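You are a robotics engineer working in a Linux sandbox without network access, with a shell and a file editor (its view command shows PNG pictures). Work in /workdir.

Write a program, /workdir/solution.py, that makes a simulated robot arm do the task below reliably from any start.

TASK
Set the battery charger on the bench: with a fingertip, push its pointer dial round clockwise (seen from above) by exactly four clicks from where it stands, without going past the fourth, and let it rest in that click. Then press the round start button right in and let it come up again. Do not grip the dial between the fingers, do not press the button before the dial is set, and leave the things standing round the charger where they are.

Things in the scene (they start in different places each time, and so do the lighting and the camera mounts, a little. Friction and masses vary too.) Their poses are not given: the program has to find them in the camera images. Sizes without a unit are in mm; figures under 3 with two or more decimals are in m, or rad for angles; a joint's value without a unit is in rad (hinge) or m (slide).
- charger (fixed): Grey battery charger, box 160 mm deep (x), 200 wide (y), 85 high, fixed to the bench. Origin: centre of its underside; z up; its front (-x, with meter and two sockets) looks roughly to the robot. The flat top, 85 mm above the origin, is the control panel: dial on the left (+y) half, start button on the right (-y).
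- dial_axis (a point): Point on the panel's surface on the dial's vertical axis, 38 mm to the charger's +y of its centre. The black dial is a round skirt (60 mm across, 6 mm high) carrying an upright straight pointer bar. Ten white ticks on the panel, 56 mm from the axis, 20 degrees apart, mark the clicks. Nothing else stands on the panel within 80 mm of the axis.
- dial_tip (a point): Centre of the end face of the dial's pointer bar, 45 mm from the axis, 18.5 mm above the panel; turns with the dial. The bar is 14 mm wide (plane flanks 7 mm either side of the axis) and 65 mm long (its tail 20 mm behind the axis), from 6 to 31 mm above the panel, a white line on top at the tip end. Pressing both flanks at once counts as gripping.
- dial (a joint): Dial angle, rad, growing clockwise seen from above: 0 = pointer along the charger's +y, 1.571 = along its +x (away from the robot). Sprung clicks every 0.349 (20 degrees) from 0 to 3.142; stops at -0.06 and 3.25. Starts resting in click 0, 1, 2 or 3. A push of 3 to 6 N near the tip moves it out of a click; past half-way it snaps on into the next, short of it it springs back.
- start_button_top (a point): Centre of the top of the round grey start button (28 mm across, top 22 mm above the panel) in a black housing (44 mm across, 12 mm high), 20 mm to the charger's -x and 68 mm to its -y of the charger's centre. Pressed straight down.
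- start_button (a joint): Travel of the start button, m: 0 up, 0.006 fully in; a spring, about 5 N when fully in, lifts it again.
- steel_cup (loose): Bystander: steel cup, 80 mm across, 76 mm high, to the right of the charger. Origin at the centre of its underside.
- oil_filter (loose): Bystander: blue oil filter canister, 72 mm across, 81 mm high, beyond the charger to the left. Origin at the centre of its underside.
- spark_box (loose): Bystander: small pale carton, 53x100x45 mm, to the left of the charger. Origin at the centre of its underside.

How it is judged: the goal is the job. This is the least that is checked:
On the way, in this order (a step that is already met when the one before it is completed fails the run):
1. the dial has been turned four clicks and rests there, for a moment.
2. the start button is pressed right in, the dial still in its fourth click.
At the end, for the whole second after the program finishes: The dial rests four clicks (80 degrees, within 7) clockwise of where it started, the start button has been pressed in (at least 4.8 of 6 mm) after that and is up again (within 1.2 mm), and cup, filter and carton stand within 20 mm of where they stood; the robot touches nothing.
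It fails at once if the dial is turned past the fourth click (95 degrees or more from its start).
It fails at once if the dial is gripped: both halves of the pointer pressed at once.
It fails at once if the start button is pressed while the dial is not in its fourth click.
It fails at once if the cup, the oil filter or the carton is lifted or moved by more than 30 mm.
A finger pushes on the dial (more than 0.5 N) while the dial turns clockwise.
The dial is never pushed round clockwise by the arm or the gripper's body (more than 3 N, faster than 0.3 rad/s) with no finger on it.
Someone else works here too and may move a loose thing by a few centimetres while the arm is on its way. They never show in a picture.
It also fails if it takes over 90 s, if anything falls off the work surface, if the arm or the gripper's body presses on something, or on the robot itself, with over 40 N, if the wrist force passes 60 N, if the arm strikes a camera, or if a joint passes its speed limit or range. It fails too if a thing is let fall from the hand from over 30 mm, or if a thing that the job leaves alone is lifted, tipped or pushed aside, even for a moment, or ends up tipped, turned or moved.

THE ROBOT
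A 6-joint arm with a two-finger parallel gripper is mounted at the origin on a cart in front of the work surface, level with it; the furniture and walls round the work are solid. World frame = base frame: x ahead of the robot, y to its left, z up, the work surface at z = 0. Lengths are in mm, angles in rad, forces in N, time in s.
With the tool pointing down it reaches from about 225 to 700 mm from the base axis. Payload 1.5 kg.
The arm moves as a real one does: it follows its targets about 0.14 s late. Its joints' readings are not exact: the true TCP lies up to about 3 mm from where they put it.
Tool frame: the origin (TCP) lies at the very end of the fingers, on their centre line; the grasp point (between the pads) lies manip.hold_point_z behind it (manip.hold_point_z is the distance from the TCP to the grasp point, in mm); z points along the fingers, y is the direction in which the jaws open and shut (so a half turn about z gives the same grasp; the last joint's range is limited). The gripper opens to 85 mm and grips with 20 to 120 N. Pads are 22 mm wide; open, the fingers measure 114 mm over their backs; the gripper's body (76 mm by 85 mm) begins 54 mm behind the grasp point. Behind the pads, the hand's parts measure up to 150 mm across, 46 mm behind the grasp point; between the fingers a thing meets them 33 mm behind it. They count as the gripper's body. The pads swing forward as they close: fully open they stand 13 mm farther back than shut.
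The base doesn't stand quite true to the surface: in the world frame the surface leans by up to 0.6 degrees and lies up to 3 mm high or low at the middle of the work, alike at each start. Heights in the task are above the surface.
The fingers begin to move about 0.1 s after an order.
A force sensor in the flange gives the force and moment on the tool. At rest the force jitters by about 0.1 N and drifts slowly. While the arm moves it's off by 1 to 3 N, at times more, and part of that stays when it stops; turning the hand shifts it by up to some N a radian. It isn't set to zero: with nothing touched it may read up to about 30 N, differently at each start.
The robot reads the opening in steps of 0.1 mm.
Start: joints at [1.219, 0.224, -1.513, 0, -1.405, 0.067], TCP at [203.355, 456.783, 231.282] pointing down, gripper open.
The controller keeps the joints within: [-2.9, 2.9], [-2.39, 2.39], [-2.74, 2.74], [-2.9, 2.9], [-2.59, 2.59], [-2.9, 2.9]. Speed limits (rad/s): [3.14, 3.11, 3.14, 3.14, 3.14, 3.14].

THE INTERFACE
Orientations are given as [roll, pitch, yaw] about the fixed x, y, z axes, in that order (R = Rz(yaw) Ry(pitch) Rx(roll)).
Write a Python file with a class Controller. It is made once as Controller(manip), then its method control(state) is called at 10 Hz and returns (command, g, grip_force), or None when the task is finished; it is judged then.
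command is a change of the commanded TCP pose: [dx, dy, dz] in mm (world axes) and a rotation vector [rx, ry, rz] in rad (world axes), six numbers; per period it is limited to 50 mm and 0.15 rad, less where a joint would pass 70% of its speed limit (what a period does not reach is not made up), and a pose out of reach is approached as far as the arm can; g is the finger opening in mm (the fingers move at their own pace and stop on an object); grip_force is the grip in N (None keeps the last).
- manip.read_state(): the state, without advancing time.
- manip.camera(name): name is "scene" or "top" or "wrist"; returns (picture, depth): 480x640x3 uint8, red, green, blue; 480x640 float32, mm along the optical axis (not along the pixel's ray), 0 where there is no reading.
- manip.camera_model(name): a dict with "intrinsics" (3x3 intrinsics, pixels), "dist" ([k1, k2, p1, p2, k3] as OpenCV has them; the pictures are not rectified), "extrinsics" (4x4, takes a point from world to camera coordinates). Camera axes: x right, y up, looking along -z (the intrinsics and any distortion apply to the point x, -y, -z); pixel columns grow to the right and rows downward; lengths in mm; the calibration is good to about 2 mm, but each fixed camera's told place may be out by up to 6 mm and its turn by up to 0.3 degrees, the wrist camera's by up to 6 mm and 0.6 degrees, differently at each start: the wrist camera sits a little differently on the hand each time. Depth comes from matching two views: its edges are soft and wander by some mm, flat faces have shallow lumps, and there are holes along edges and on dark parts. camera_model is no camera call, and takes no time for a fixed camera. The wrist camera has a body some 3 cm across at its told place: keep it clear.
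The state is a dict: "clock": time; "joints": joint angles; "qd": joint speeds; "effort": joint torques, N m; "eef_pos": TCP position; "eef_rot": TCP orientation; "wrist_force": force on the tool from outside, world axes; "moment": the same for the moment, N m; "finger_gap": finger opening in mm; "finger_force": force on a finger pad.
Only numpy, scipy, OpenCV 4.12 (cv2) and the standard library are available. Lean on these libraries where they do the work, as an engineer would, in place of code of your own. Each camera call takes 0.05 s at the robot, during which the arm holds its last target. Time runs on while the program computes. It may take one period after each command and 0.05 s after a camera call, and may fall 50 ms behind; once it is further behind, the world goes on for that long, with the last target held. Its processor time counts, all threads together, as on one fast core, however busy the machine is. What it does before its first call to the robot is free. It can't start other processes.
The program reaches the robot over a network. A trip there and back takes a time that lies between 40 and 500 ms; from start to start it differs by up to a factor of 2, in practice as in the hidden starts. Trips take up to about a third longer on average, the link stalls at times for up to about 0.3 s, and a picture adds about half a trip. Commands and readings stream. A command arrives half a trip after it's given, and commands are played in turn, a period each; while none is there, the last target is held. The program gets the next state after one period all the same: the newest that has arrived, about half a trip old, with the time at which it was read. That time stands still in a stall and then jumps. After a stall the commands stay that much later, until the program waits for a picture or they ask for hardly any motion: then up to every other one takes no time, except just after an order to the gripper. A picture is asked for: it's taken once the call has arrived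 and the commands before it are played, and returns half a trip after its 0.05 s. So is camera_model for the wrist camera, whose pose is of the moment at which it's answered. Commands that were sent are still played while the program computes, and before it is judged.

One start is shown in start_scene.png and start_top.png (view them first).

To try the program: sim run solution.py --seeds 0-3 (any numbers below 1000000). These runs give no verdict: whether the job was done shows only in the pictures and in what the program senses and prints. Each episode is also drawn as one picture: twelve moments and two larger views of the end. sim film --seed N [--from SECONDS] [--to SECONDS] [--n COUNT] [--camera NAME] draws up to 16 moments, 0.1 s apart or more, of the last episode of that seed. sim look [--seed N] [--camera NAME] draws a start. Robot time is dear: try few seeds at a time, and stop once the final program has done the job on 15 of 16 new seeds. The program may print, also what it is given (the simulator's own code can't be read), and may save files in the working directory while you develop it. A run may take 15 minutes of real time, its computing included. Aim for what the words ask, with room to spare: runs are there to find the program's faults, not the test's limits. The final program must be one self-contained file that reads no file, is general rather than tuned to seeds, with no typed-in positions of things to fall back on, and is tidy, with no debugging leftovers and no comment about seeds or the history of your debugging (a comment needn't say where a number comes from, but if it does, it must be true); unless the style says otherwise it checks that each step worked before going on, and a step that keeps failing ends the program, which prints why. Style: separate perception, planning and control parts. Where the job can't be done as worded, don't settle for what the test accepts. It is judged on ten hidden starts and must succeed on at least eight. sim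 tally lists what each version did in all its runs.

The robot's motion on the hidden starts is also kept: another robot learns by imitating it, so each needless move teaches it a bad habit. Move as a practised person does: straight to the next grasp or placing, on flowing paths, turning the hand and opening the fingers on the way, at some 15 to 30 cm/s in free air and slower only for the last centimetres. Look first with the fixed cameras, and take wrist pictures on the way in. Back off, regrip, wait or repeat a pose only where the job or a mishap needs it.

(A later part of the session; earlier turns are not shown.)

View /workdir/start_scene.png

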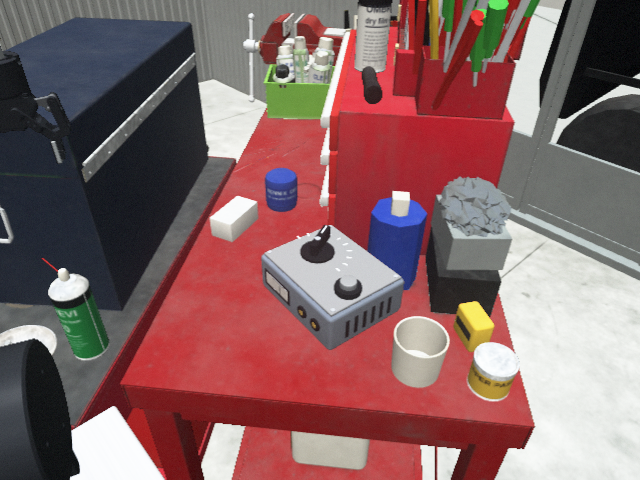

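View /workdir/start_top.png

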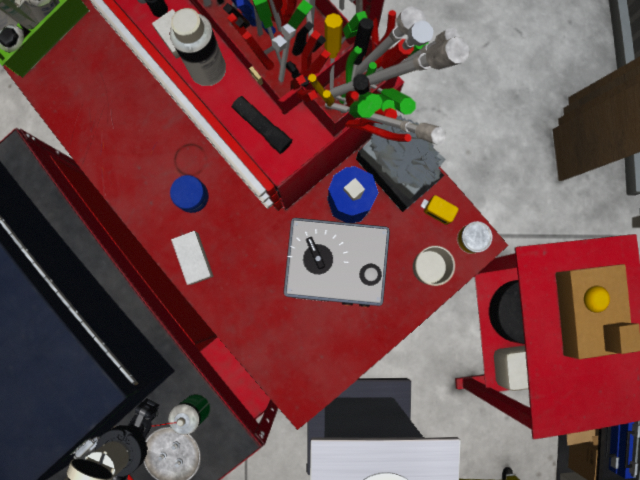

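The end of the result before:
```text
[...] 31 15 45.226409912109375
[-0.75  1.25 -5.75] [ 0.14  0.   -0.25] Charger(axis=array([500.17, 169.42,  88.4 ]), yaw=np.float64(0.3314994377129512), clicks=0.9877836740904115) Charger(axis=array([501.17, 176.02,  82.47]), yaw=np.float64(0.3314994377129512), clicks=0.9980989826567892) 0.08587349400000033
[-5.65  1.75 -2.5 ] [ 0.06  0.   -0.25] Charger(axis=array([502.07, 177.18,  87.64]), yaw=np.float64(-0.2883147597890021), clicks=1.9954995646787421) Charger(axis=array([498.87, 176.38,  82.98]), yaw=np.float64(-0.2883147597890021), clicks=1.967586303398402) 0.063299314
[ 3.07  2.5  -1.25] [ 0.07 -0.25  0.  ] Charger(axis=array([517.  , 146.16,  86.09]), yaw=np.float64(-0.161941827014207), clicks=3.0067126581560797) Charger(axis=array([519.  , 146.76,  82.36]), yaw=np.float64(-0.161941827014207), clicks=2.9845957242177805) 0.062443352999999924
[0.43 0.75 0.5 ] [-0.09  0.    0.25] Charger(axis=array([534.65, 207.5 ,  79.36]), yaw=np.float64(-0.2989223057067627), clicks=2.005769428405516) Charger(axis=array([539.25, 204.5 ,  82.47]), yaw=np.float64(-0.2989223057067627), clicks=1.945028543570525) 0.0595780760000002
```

```bash
cd /workdir; cat > log_tail.py <<'E'

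import pickle as _pk
_Base=Controller
class Controller(_Base):
    def __init__(s,m):
        super().__init__(m); s.log=[]; s.looks=[]
    def look(s,ch,**k):
        r=yield from super().look(ch,**k)
        s.looks.append((len(s.log),r[0].axis,r[0].yaw,r[0].clicks)); print('look',len(s.log),round(s.state['clock'],2),r[0].axis.round(1),round(r[0].clicks,2)); return r
    def control(s,st):
        r=super().control(st)
        if s.position is not None: s.log.append(np.r_[st['clock'],s.position,st['eef_pos'],st['wrist_force']])
        if r is None and s.looks: _pk.dump((np.array(s.log),s.looks),open('data/r%d_%d.pkl'%tuple(s.looks[0][1][:2]),'wb'))
        return r
E
cat solution.py log_tail.py > dev.py; sim run dev.py --seeds 3-4; cat > show.py <<'E'
import pickle,sys,numpy as np
np.set_printoptions(precision=2,suppress=True,linewidth=200,threshold=99999)
for f in sys.argv[1:]:
    L,K=pickle.load(open(f,'rb'));print(f,K)
    i=K[0][0];L[:,1:4]-=K[0][1];L[:,4:7]-=K[0][1];L[:,7:]-=L[i+1,7:];print(L[i:])
E
python3 show.py data/r*.pkl
```

```text
seed 3: ran (15.1 s, 0.11 s of it while the program computed)
  peaks (forces smoothed over 0.04 s; joint_speed as a share of its limit): {'wrist_N': 23.35, 'joint_speed': 0.22}
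  printed:
    look 24 2.93 [501.6 175.7  82. ] 0.99
    look 73 8.32 [500.6 175.9  82. ] 5.04
    look 118 13.27 [501.  175.9  82.4] 5.04
    22.241621163403522
    Dial turned from click 1 to 5, start button pressed.
seed 4: ran (14.86 s, 0.12 s of it while the program computed)
  peaks (forces smoothed over 0.04 s; joint_speed as a share of its limit): {'wrist_N': 19.52, 'joint_speed': 0.2}
  printed:
    look 24 2.85 [539.5 204.8  82.1] 1.95
    look 76 8.41 [538.7 204.4  81.5] 5.99
    look 120 13.18 [538.9 204.2  81.7] 6.0
    22.05236584307096
    Dial turned from click 2 to 6, start button pressed.
seed 3 drawn, picture: /workdir/pics/film_12_3.png
seed 4 drawn, picture: /workdir/pics/film_12_4.png
2 run
data/r501_175.pkl [(24, array([501.65, 175.66,  82.04]), np.float64(0.33158597583550176), 0.9925521468747499), (73, array([500.65, 175.86,  81.96]), np.float64(0.33158597583550176), 5.041234673585423), (118, array([501.05, 175.86,  82.45]), np.float64(0.33158597583550176), 5.043677473882512)]
[[   2.93  -50.62   -5.47   67.31  -54.94   -4.93   71.68    0.      0.2    -0.53]
 [   3.52  -47.5     0.16   67.3   -51.84   -7.18   67.68    0.      0.      0.  ]
 [   3.62  -42.31    9.58   67.15  -51.83   -7.23   67.62    0.04    0.16   -0.19]
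 [   3.68  -35.2    22.45   65.85  -51.82   -7.25   67.59    0.18   -0.07    0.11]
 [   3.81  -28.94   33.79   58.01  -51.78   -7.57   66.59    0.46    0.78    0.33]
 [   3.91  -27.26   36.83   44.5   -50.72   -6.33   64.98   -0.05    0.34   -0.11]
 [   4.02  -27.01   37.29   34.71  -45.43    1.84   66.41    0.86   -1.23    0.01]
 [   4.12  -26.96   37.38   28.52  -38.93   13.48   66.76    0.69   -0.58    0.43]
 [   4.21  -26.95   37.4    24.34  -32.73   24.7    63.49    1.97    0.84    0.5 ]
 [   4.3   -26.94   37.4    20.42  -28.59   32.44   55.57    1.11    0.44    0.85]
 [   4.39  -26.94   37.41   16.51  -25.73   36.61   46.7    -0.4    -0.05   -0.16]
 [   4.5   -23.04   37.35   16.5   -24.24   38.45   37.96   -0.08    0.57    0.07]
 [   4.61  -19.13   37.29   16.5   -25.59   37.92   29.94    0.44    0.46    0.07]
 [   4.72  -15.49   38.46   16.5   -25.96   37.85   24.87    0.04    0.81   -0.07]
 [   4.81  -11.82   39.83   16.5   -26.12   37.87   21.08    0.07    0.72   -0.31]
 [   4.9    -8.09   41.01   16.5   -26.22   38.1    17.69   -0.43    0.7    -0.28]
 [   5.02   -4.3    41.95   16.5   -25.64   37.55   13.91    0.05    0.01   -0.94]
 [   5.08   -0.42   42.45   16.5   -22.42   38.09   14.51    0.6    -0.59   -0.09]
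 [   5.22    3.49   42.51   16.5   -16.18   39.53   15.51   -9.34   -3.77    0.89]
 [   5.32    7.39   42.15   16.5   -12.84   40.2    14.96   -6.81   -4.36    1.22]
 [   5.42   11.22   41.37   16.5    -8.34   41.47   15.45   -0.94    0.06   -0.65]
 [   5.5    14.94   40.17   16.5    -3.97   42.86   16.7    -2.52   -1.     -1.02]
 [   5.62   18.52   38.59   16.5    -0.23   42.94   16.09  -12.71   -3.01    5.59]
 [   5.72   21.91   36.64   16.5     2.99   42.86   15.48   -3.3     2.24   -0.64]
 [   5.81   25.09   34.36   16.5     7.76   42.67   16.46   -1.06    0.38   -0.37]
 [   5.92   27.71   32.04   16.5    11.88   42.06   16.79  -11.57    0.97    3.68]
 [   6.01   29.79   30.55   16.5    14.58   41.02   16.52  -11.47    1.04   -1.01]
 [   6.11   31.37   29.57   16.5    18.     39.39   16.21    1.02    1.44   -0.08]
 [   6.21   32.03   29.11   16.5    22.8    37.27   17.38   -1.3     0.08    0.28]
 [   6.3    32.03   29.11   16.5    25.14   35.71   17.13  -10.63    4.19    3.79]
 [   6.42   32.03   29.11   16.5    27.28   33.75   16.74  -15.94    9.8     4.52]
 [   6.52   31.99   29.37   18.77   29.42   32.07   16.59   -4.89    2.14   -1.87]
 [   6.59   31.86   30.1    25.43   31.64   30.67   17.31   -0.44    1.33    0.41]
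 [   6.72   31.56   30.91   36.59   33.11   29.7    17.8    -0.3     0.74    0.01]
 [   6.81   30.45   28.52   51.46   33.15   29.54   17.76   -0.06    0.69    0.3 ]
 [   6.92   27.58   16.48   60.9    32.27   29.05   17.24    0.36    0.37   -0.34]
 [   7.03   24.3     1.19   63.98   31.48   28.51   18.3     0.48    0.23   -1.57]
 [   7.11   21.05  -14.41   65.02   31.44   28.2    24.33    0.97    0.45   -1.23]
 [   7.21   17.82  -30.05   65.25   31.79   28.28   36.89    0.74    0.82   -0.93]
 [   7.3    14.61  -45.7    65.11   30.44   27.17   49.78    0.34    1.03   -0.79]
 [   7.4    11.4   -61.34   64.76   30.31   19.28   62.92    0.05    1.12   -0.19]
 [   7.52    8.2   -76.98   64.31   28.17    3.29   69.84    1.43    0.47   -1.22]
 [   7.61    5.17  -91.81   63.83   25.38   -8.37   70.74   -0.43    0.74    0.32]
 [   7.69    2.95 -102.65   63.47   23.26  -18.84   70.91   -0.23    0.15   -0.59]
 [   7.82    1.83 -108.17   63.28   19.41  -37.62   70.78   -0.38   -0.75    0.69]
 [   7.91    1.12 -111.64   63.16   16.58  -52.03   70.61   -0.74    0.33    0.49]
 [   8.      1.12 -111.64   63.16   13.76  -66.47   70.3    -0.57    0.2     0.02]
 [   8.1     1.12 -111.64   63.16   10.78  -81.63   69.89    0.45    0.06    0.  ]
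 [   8.21    1.12 -111.64   63.16    8.16  -95.07   69.56   -1.12   -0.56   -0.92]
 [   8.32    2.66 -111.08   61.89    6.42 -103.56   69.18    0.25   -0.34    0.58]
 [   8.83    7.13 -109.46   57.91    1.53 -111.09   64.15    0.03    0.66    0.08]
 [   8.96   14.   -106.97   50.6     1.39 -111.23   63.99    0.4     0.7    -0.23]
 [   9.07   20.44 -104.64   40.68    1.34 -111.31   63.92    0.33    0.93   -0.34]
 [   9.17   23.11 -103.67   33.02    1.33 -111.31   63.91    0.29    0.75   -0.18]
 [   9.27   23.74 -103.44   28.6     1.04 -111.41   60.56   -1.21    0.33   -0.06]
 [   9.38   23.8  -103.42   26.76    7.25 -110.84   54.26   -1.36    0.24    0.41]
 [   9.47   23.8  -103.42   26.46   15.05 -108.35   46.56    0.08   -0.65    0.65]
 [   9.57   23.8  -103.42   26.16   19.67 -106.04   37.83    0.42   -0.35    0.52]
 [   9.66   23.8  -103.42   25.86   21.54 -104.77   32.37   -0.01    0.18   -0.  ]
 [   9.77   23.8  -103.42   25.56   23.01 -103.9    28.86   -1.58   -0.65    2.53]
 [   9.88   23.8  -103.42   25.26   23.93 -103.48   27.96   -2.5    -1.04    2.55]
 [   9.93   23.8  -103.42   24.96   24.22 -103.35   27.87   -2.67   -1.34    3.06]
 [  10.07   23.8  -103.42   24.66   24.58 -103.18   27.64   -2.32   -0.65    2.84]
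 [  10.16   23.8  -103.42   24.36   24.69 -103.12   27.4    -2.54   -1.02    2.99]
 [  10.28   23.8  -103.42   24.06   24.81 -103.07   27.08   -2.64   -1.39    3.14]
 [  10.38   23.8  -103.42   23.76   24.91 -103.02   26.84   -3.12   -1.21    3.23]
 [  10.47   23.8  -103.42   23.46   25.03 -102.98   26.63   -3.65   -1.19    3.19]
 [  10.57   23.8  -103.42   23.16   25.14 -102.95   26.42   -3.61   -0.77    3.37]
 [  10.68   23.8  -103.42   22.86   25.26 -102.92   26.23   -3.72   -0.86    3.45]
 [  10.78   23.8  -103.42   22.56   25.2  -102.94   25.76   -2.09   -0.2     3.46]
 [  10.88   23.8  -103.42   22.26   25.14 -102.95   25.35   -0.71   -0.06    4.15]
 [  10.97   23.8  -103.42   21.96   25.1  -102.97   24.99    0.39    0.3     4.34]
 [  11.06   23.8  -103.42   21.66   25.06 -102.98   24.69    0.86    0.71    4.79]
 [  11.16   23.8  -103.42   21.36   25.01 -102.99   24.34    2.15    0.83    4.58]
 [  11.28   23.8  -103.42   21.06   25.04 -102.99   24.04    1.68    0.84    6.9 ]
 [  11.35   23.8  -103.42   20.76   25.09 -102.97   23.99    0.62    0.72    8.25]
 [  11.46   23.8  -103.42   20.46   25.15 -102.96   23.9    -1.17    0.06   10.44]
 [  11.57   23.8  -103.42   20.46   25.22 -102.94   23.81   -3.34   -0.08   13.14]
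 [  11.68   23.8  -103.42   20.46   25.27 -102.92   23.74   -4.95   -0.68   15.39]
 [  11.78   23.8  -103.42   20.46   25.32 -102.91   23.66   -6.58   -0.91   17.74]
 [  11.88   23.8  -103.42   20.46   25.37 -102.9    23.59   -8.26   -1.32   20.06]
 [  11.97   23.8  -103.42   20.46   25.4  -102.89   23.55   -9.1    -1.46   20.95]
 [  12.07   23.8  -103.42   20.46   25.4  -102.89   23.55   -9.16   -1.62   21.06]
 [  12.17   23.77 -103.43   22.56   25.4  -102.89   23.55   -9.13   -1.77   21.05]
 [  12.28   23.55 -103.51   26.44   25.4  -102.89   23.55   -9.22   -1.48   21.13]
 [  12.34   22.91 -103.72   31.4    25.4  -102.89   23.55   -9.37   -1.65   21.12]
 [  12.47   20.6  -104.5    40.13   25.4  -102.89   23.55   -9.31   -1.56   21.1 ]
 [  12.57   14.42 -106.6    51.2    25.4  -102.89   23.55   -9.31   -1.54   21.34]
 [  12.64    7.04 -109.1    58.41   25.4  -102.89   23.55   -9.08   -1.65   21.13]
 [  12.78    1.91 -110.83   61.78   24.37 -102.78   24.99    4.75   -0.51    3.77]
 [  12.88    0.12 -111.44   62.76   20.9  -102.87   28.86    2.29    0.44    0.79]
 [  12.97    0.12 -111.44   62.76   16.93 -103.29   38.82    0.74    1.11   -1.25]
 [  13.06    0.12 -111.44   62.76   14.11 -103.64   49.92    0.61   -0.02    0.71]
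 [  13.18    0.12 -111.44   62.76    6.85 -106.06   58.77    0.52    0.4    -0.35]
 [  13.27    0.12 -111.44   62.76    2.65 -108.32   61.89   -0.75   -0.34   -0.82]]
data/r539_204.pkl [(24, array([539.54, 204.77,  82.09]), np.float64(-0.29899628541132417), 1.9454281891910066), (76, array([538.74, 204.37,  81.52]), np.float64(-0.29899628541132417), 5.9923277247033795), (120, array([538.94, 204.17,  81.68]), np.float64(-0.29899628541132417), 6.000563409366604)]
[[   2.85  -53.02    0.87   60.07  -56.1     0.4    62.6     0.39    0.34   -0.53]
 [   3.31  -47.93    4.3    60.21  -55.17   -0.27   60.64    0.      0.      0.  ]
 [   3.41  -38.92   10.38   60.45  -55.16   -0.33   60.54    0.37    0.19    0.12]
 [   3.5   -26.57   18.72   60.63  -55.34   -0.46   59.53    0.4     0.36   -0.04]
 [   3.61  -13.53   27.53   60.35  -54.24    0.04   57.33   -0.09    0.92   -0.52]
 [   3.71   -0.59   36.26   58.49  -46.72    3.87   59.11   -0.52    0.14    0.23]
 [   3.81   10.12   43.49   50.68  -35.27    9.95   61.01   -0.55   -0.92   -0.16]
 [   3.91   13.09   45.5    39.23  -22.46   18.06   61.52   -0.98   -0.37   -1.56]
 [   3.97   13.56   45.82   31.33  -15.06   22.94   61.17   -0.32   -1.26   -1.38]
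 [   3.97   13.66   45.88   26.35  -15.06   22.94   61.17   -0.32   -1.26   -1.38]
 [   4.21   13.68   45.9    22.4     8.47   38.72   50.88    1.24    0.01   -1.03]
 [   4.31   13.69   45.91   18.47    9.44   40.52   49.12   -0.24   -0.74   -0.82]
 [   4.4    14.79   44.27   16.5    11.55   42.9    48.1    -0.3    -0.1     0.57]
 [   4.51   16.99   41.01   16.5    13.84   45.25   39.9     0.87    0.22   -0.92]
 [   4.6    19.46   38.04   16.5    15.57   46.69   34.06   -0.02    0.28   -1.11]
 [   4.71   22.8    35.96   16.5    16.14   47.28   28.94    0.67    0.05   -0.34]
 [   4.81   25.91   33.55   16.5    15.11   46.82   23.76    0.41   -0.75    0.33]
 [   4.91   29.19   31.41   16.5    14.48   46.7    19.77    0.54    0.11   -0.8 ]
 [   4.98   32.49   29.28   16.5    14.68   46.52   18.26   -0.25    0.59   -0.14]
 [   5.11   35.5    26.74   16.5    15.98   42.32   16.33   -0.23    0.75   -1.04]
 [   5.21   38.18   23.87   16.5    17.36   38.04   14.34    0.3     0.06   -0.95]
 [   5.3    40.5    20.69   16.5    20.16   36.18   14.09  -12.      3.3     1.59]
 [   5.41   42.43   17.26   16.5    23.12   34.62   13.8   -18.42    9.03   -1.02]
 [   5.51   43.96   13.64   16.5    26.64   32.43   13.87   -2.53    2.06   -1.41]
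 [   5.6    45.07    9.87   16.5    31.14   30.32   15.15   -8.85    7.31   -1.6 ]
 [   5.71   45.77    5.99   16.5    33.09   29.05   14.9   -16.47   11.59    3.84]
 [   5.8    46.1     2.07   16.5    35.32   26.83   14.85  -11.61    9.74   -0.79]
 [   5.9    46.35   -1.36   16.5    39.89   21.82   16.08   -3.49    4.11   -0.55]
 [   6.01   46.33   -3.84   16.5    41.83   19.42   16.39   -7.96   11.56    0.27]
 [   6.1    46.22   -5.45   16.5    43.11   16.96   16.56   -9.17   16.95   -0.48]
 [   6.2    46.14   -6.28   16.5    45.2    11.63   16.64   -0.52    2.65    0.07]
 [   6.31   46.14   -6.28   16.5    46.38    6.62   16.15   -3.65    8.28    2.98]
 [   6.41   46.14   -6.28   16.5    46.9     4.37   15.83   -3.78   12.22    5.07]
 [   6.51   46.31   -6.12   18.5    47.6     1.69   15.66   -1.88   10.46    0.01]
 [   6.6    46.8    -5.66   24.47   48.57   -1.07   16.09   -0.53    4.61   -0.21]
 [   6.7    47.4    -5.09   34.41   49.53   -3.96   16.72    0.94   -0.     -0.52]
 [   6.81   46.51   -5.77   48.18   48.46   -5.77   16.65    0.24    0.73   -0.66]
 [   6.91   39.18  -11.99   59.2    47.49   -6.27   17.37    0.77    0.5    -0.73]
 [   7.01   28.19  -21.39   63.27   46.16   -6.81   19.38    0.97    0.19   -0.58]
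 [   7.11   16.79  -31.15   64.73   44.07   -7.7    23.6    -0.38    0.04   -2.13]
 [   7.21    5.35  -40.96   65.21   45.08   -7.31   35.34    0.33   -0.56   -0.89]
 [   7.3    -6.1   -50.78   65.22   44.08   -7.52   48.76    1.47   -0.     -1.04]
 [   7.41  -17.55  -60.59   64.99   40.07  -11.86   64.03    1.15    0.48   -0.46]
 [   7.5   -28.99  -70.41   64.63   30.39  -19.96   68.24   -0.41   -0.01    0.22]
 [   7.61  -40.43  -80.22   64.19   17.71  -30.63   69.65    0.58    0.53    0.55]
 [   7.71  -50.88  -89.19   63.76    5.86  -40.65   69.93    1.97    0.14    0.76]
 [   7.8   -58.34  -95.59   63.43   -5.03  -49.83   69.72    1.63   -0.14   -1.12]
 [   7.91  -62.03  -98.74   63.28  -17.73  -60.6    69.3     0.63    1.84   -0.16]
 [   8.    -64.59 -100.94   63.16  -28.19  -69.62   68.97   -0.09    2.04   -0.47]
 [   8.1   -64.59 -100.94   63.16  -38.98  -79.14   68.75   -0.15   -1.02   -1.43]
 [   8.21  -64.59 -100.94   63.16  -48.85  -88.03   68.66    1.14   -0.48   -0.47]
 [   8.3   -64.59 -100.94   63.16  -55.36  -93.68   67.57    0.2     0.86    0.27]
 [   8.41  -63.05 -100.35   61.92  -60.61  -97.93   65.88   -0.94    0.09   -0.65]
 [   8.85  -58.6   -98.64   58.04  -64.29 -100.56   63.76    0.27   -0.06   -0.53]
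 [   8.95  -51.78  -96.02   50.85  -64.38 -100.61   63.64    0.46   -0.2    -0.18]
 [   9.07  -45.39  -93.56   41.06  -64.4  -100.63   63.62    0.39   -0.44   -0.54]
 [   9.17  -42.75  -92.55   33.48  -64.65 -100.69   62.41   -0.48   -0.21    1.54]
 [   9.26  -42.14  -92.31   29.09  -62.06 -100.24   57.47   -0.06   -0.62   -0.11]
 [   9.37  -42.08  -92.29   27.27  -53.55  -98.44   50.52    0.63    0.28    0.56]
 [   9.47  -42.08  -92.29   26.97  -47.39  -96.52   40.64    1.3     0.59    0.53]
 [   9.57  -42.08  -92.29   26.67  -44.56  -94.76   33.14    0.44   -0.37    0.47]
 [   9.68  -42.08  -92.29   26.37  -43.14  -93.57   29.34   -0.93   -1.14    1.88]
 [   9.77  -42.08  -92.29   26.07  -42.3   -92.92   28.34   -2.05   -1.61    2.14]
 [   9.87  -42.08  -92.29   25.77  -41.78  -92.46   28.19   -1.78   -2.25    2.4 ]
 [   9.97  -42.08  -92.29   25.47  -41.52  -92.2    28.03   -1.65   -2.49    2.43]
 [  10.07  -42.08  -92.29   25.17  -41.4   -92.07   27.73   -2.08   -2.21    2.38]
 [  10.18  -42.08  -92.29   24.87  -41.31  -91.98   27.45   -2.19   -2.4     2.82]
 [  10.28  -42.08  -92.29   24.57  -41.23  -91.9    27.2    -2.71   -2.04    2.78]
 [  10.36  -42.08  -92.29   24.27  -41.15  -91.84   27.01   -2.55   -2.2     2.63]
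 [  10.47  -42.08  -92.29   23.97  -41.03  -91.76   26.77   -3.27   -2.11    3.24]
 [  10.57  -42.08  -92.29   23.67  -40.92  -91.71   26.6    -3.13   -1.78    3.29]
 [  10.68  -42.08  -92.29   23.37  -40.79  -91.65   26.4    -3.33   -1.79    3.49]
 [  10.75  -42.08  -92.29   23.07  -40.7   -91.61   26.27   -3.75   -1.53    3.15]
 [  10.88  -42.08  -92.29   22.77  -40.79  -91.65   25.66   -1.82   -0.6     3.7 ]
 [  10.96  -42.08  -92.29   22.47  -40.83  -91.67   25.35   -0.78   -0.06    4.09]
 [  11.07  -42.08  -92.29   22.17  -40.87  -91.69   24.94    0.31    0.43    4.39]
 [  11.18  -42.08  -92.29   21.87  -40.92  -91.7    24.59    1.18    0.69    4.55]
 [  11.27  -42.08  -92.29   21.57  -40.95  -91.71   24.27    1.97    1.05    4.76]
 [  11.38  -42.08  -92.29   21.27  -40.9   -91.7    24.06    0.43    1.03    7.57]
 [  11.47  -42.08  -92.29   21.27  -40.84  -91.68   23.99   -0.83    0.65    9.64]
 [  11.56  -42.08  -92.29   21.27  -40.78  -91.67   23.92   -2.51    0.11   11.54]
 [  11.68  -42.08  -92.29   21.27  -40.72  -91.65   23.83   -4.26   -0.54   14.21]
 [  11.77  -42.08  -92.29   21.27  -40.68  -91.64   23.77   -5.49   -0.89   15.97]
 [  11.85  -42.08  -92.29   21.27  -40.67  -91.63   23.76   -5.8    -0.86   16.45]
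 [  11.97  -42.08  -92.29   21.27  -40.67  -91.63   23.76   -5.58   -0.92   16.11]
 [  12.07  -42.11  -92.3    23.36  -40.67  -91.63   23.76   -5.93   -0.88   16.4 ]
 [  12.17  -42.33  -92.39   27.23  -40.67  -91.63   23.76   -5.63   -1.03   16.43]
 [  12.28  -42.95  -92.63   32.17  -40.67  -91.63   23.76   -5.75   -0.94   16.31]
 [  12.37  -45.22  -93.51   40.85  -40.67  -91.63   23.76   -5.71   -0.94   16.43]
 [  12.47  -51.29  -95.86   51.86  -40.67  -91.63   23.76   -5.81   -0.87   16.42]
 [  12.57  -58.56  -98.69   58.99  -41.31  -91.68   24.65    5.15    0.61    4.15]
 [  12.68  -63.62 -100.65   62.31  -44.29  -91.93   27.43    3.96    1.16    2.01]
 [  12.78  -65.39 -101.34   63.27  -48.86  -92.87   34.81    0.28   -0.16   -0.97]
 [  12.88  -65.39 -101.34   63.27  -51.26  -93.4    48.43    1.15    0.6     0.53]
 [  12.96  -65.39 -101.34   63.27  -55.27  -94.2    57.     -0.02    0.26   -0.04]
 [  13.05  -65.39 -101.34   63.27  -60.83  -96.5    61.33   -0.42    0.41    0.36]
 [  13.18  -65.39 -101.34   63.27  -64.5   -99.07   63.51    0.45    0.35   -0.7 ]]
```

View /workdir/pics/film_12_4.png

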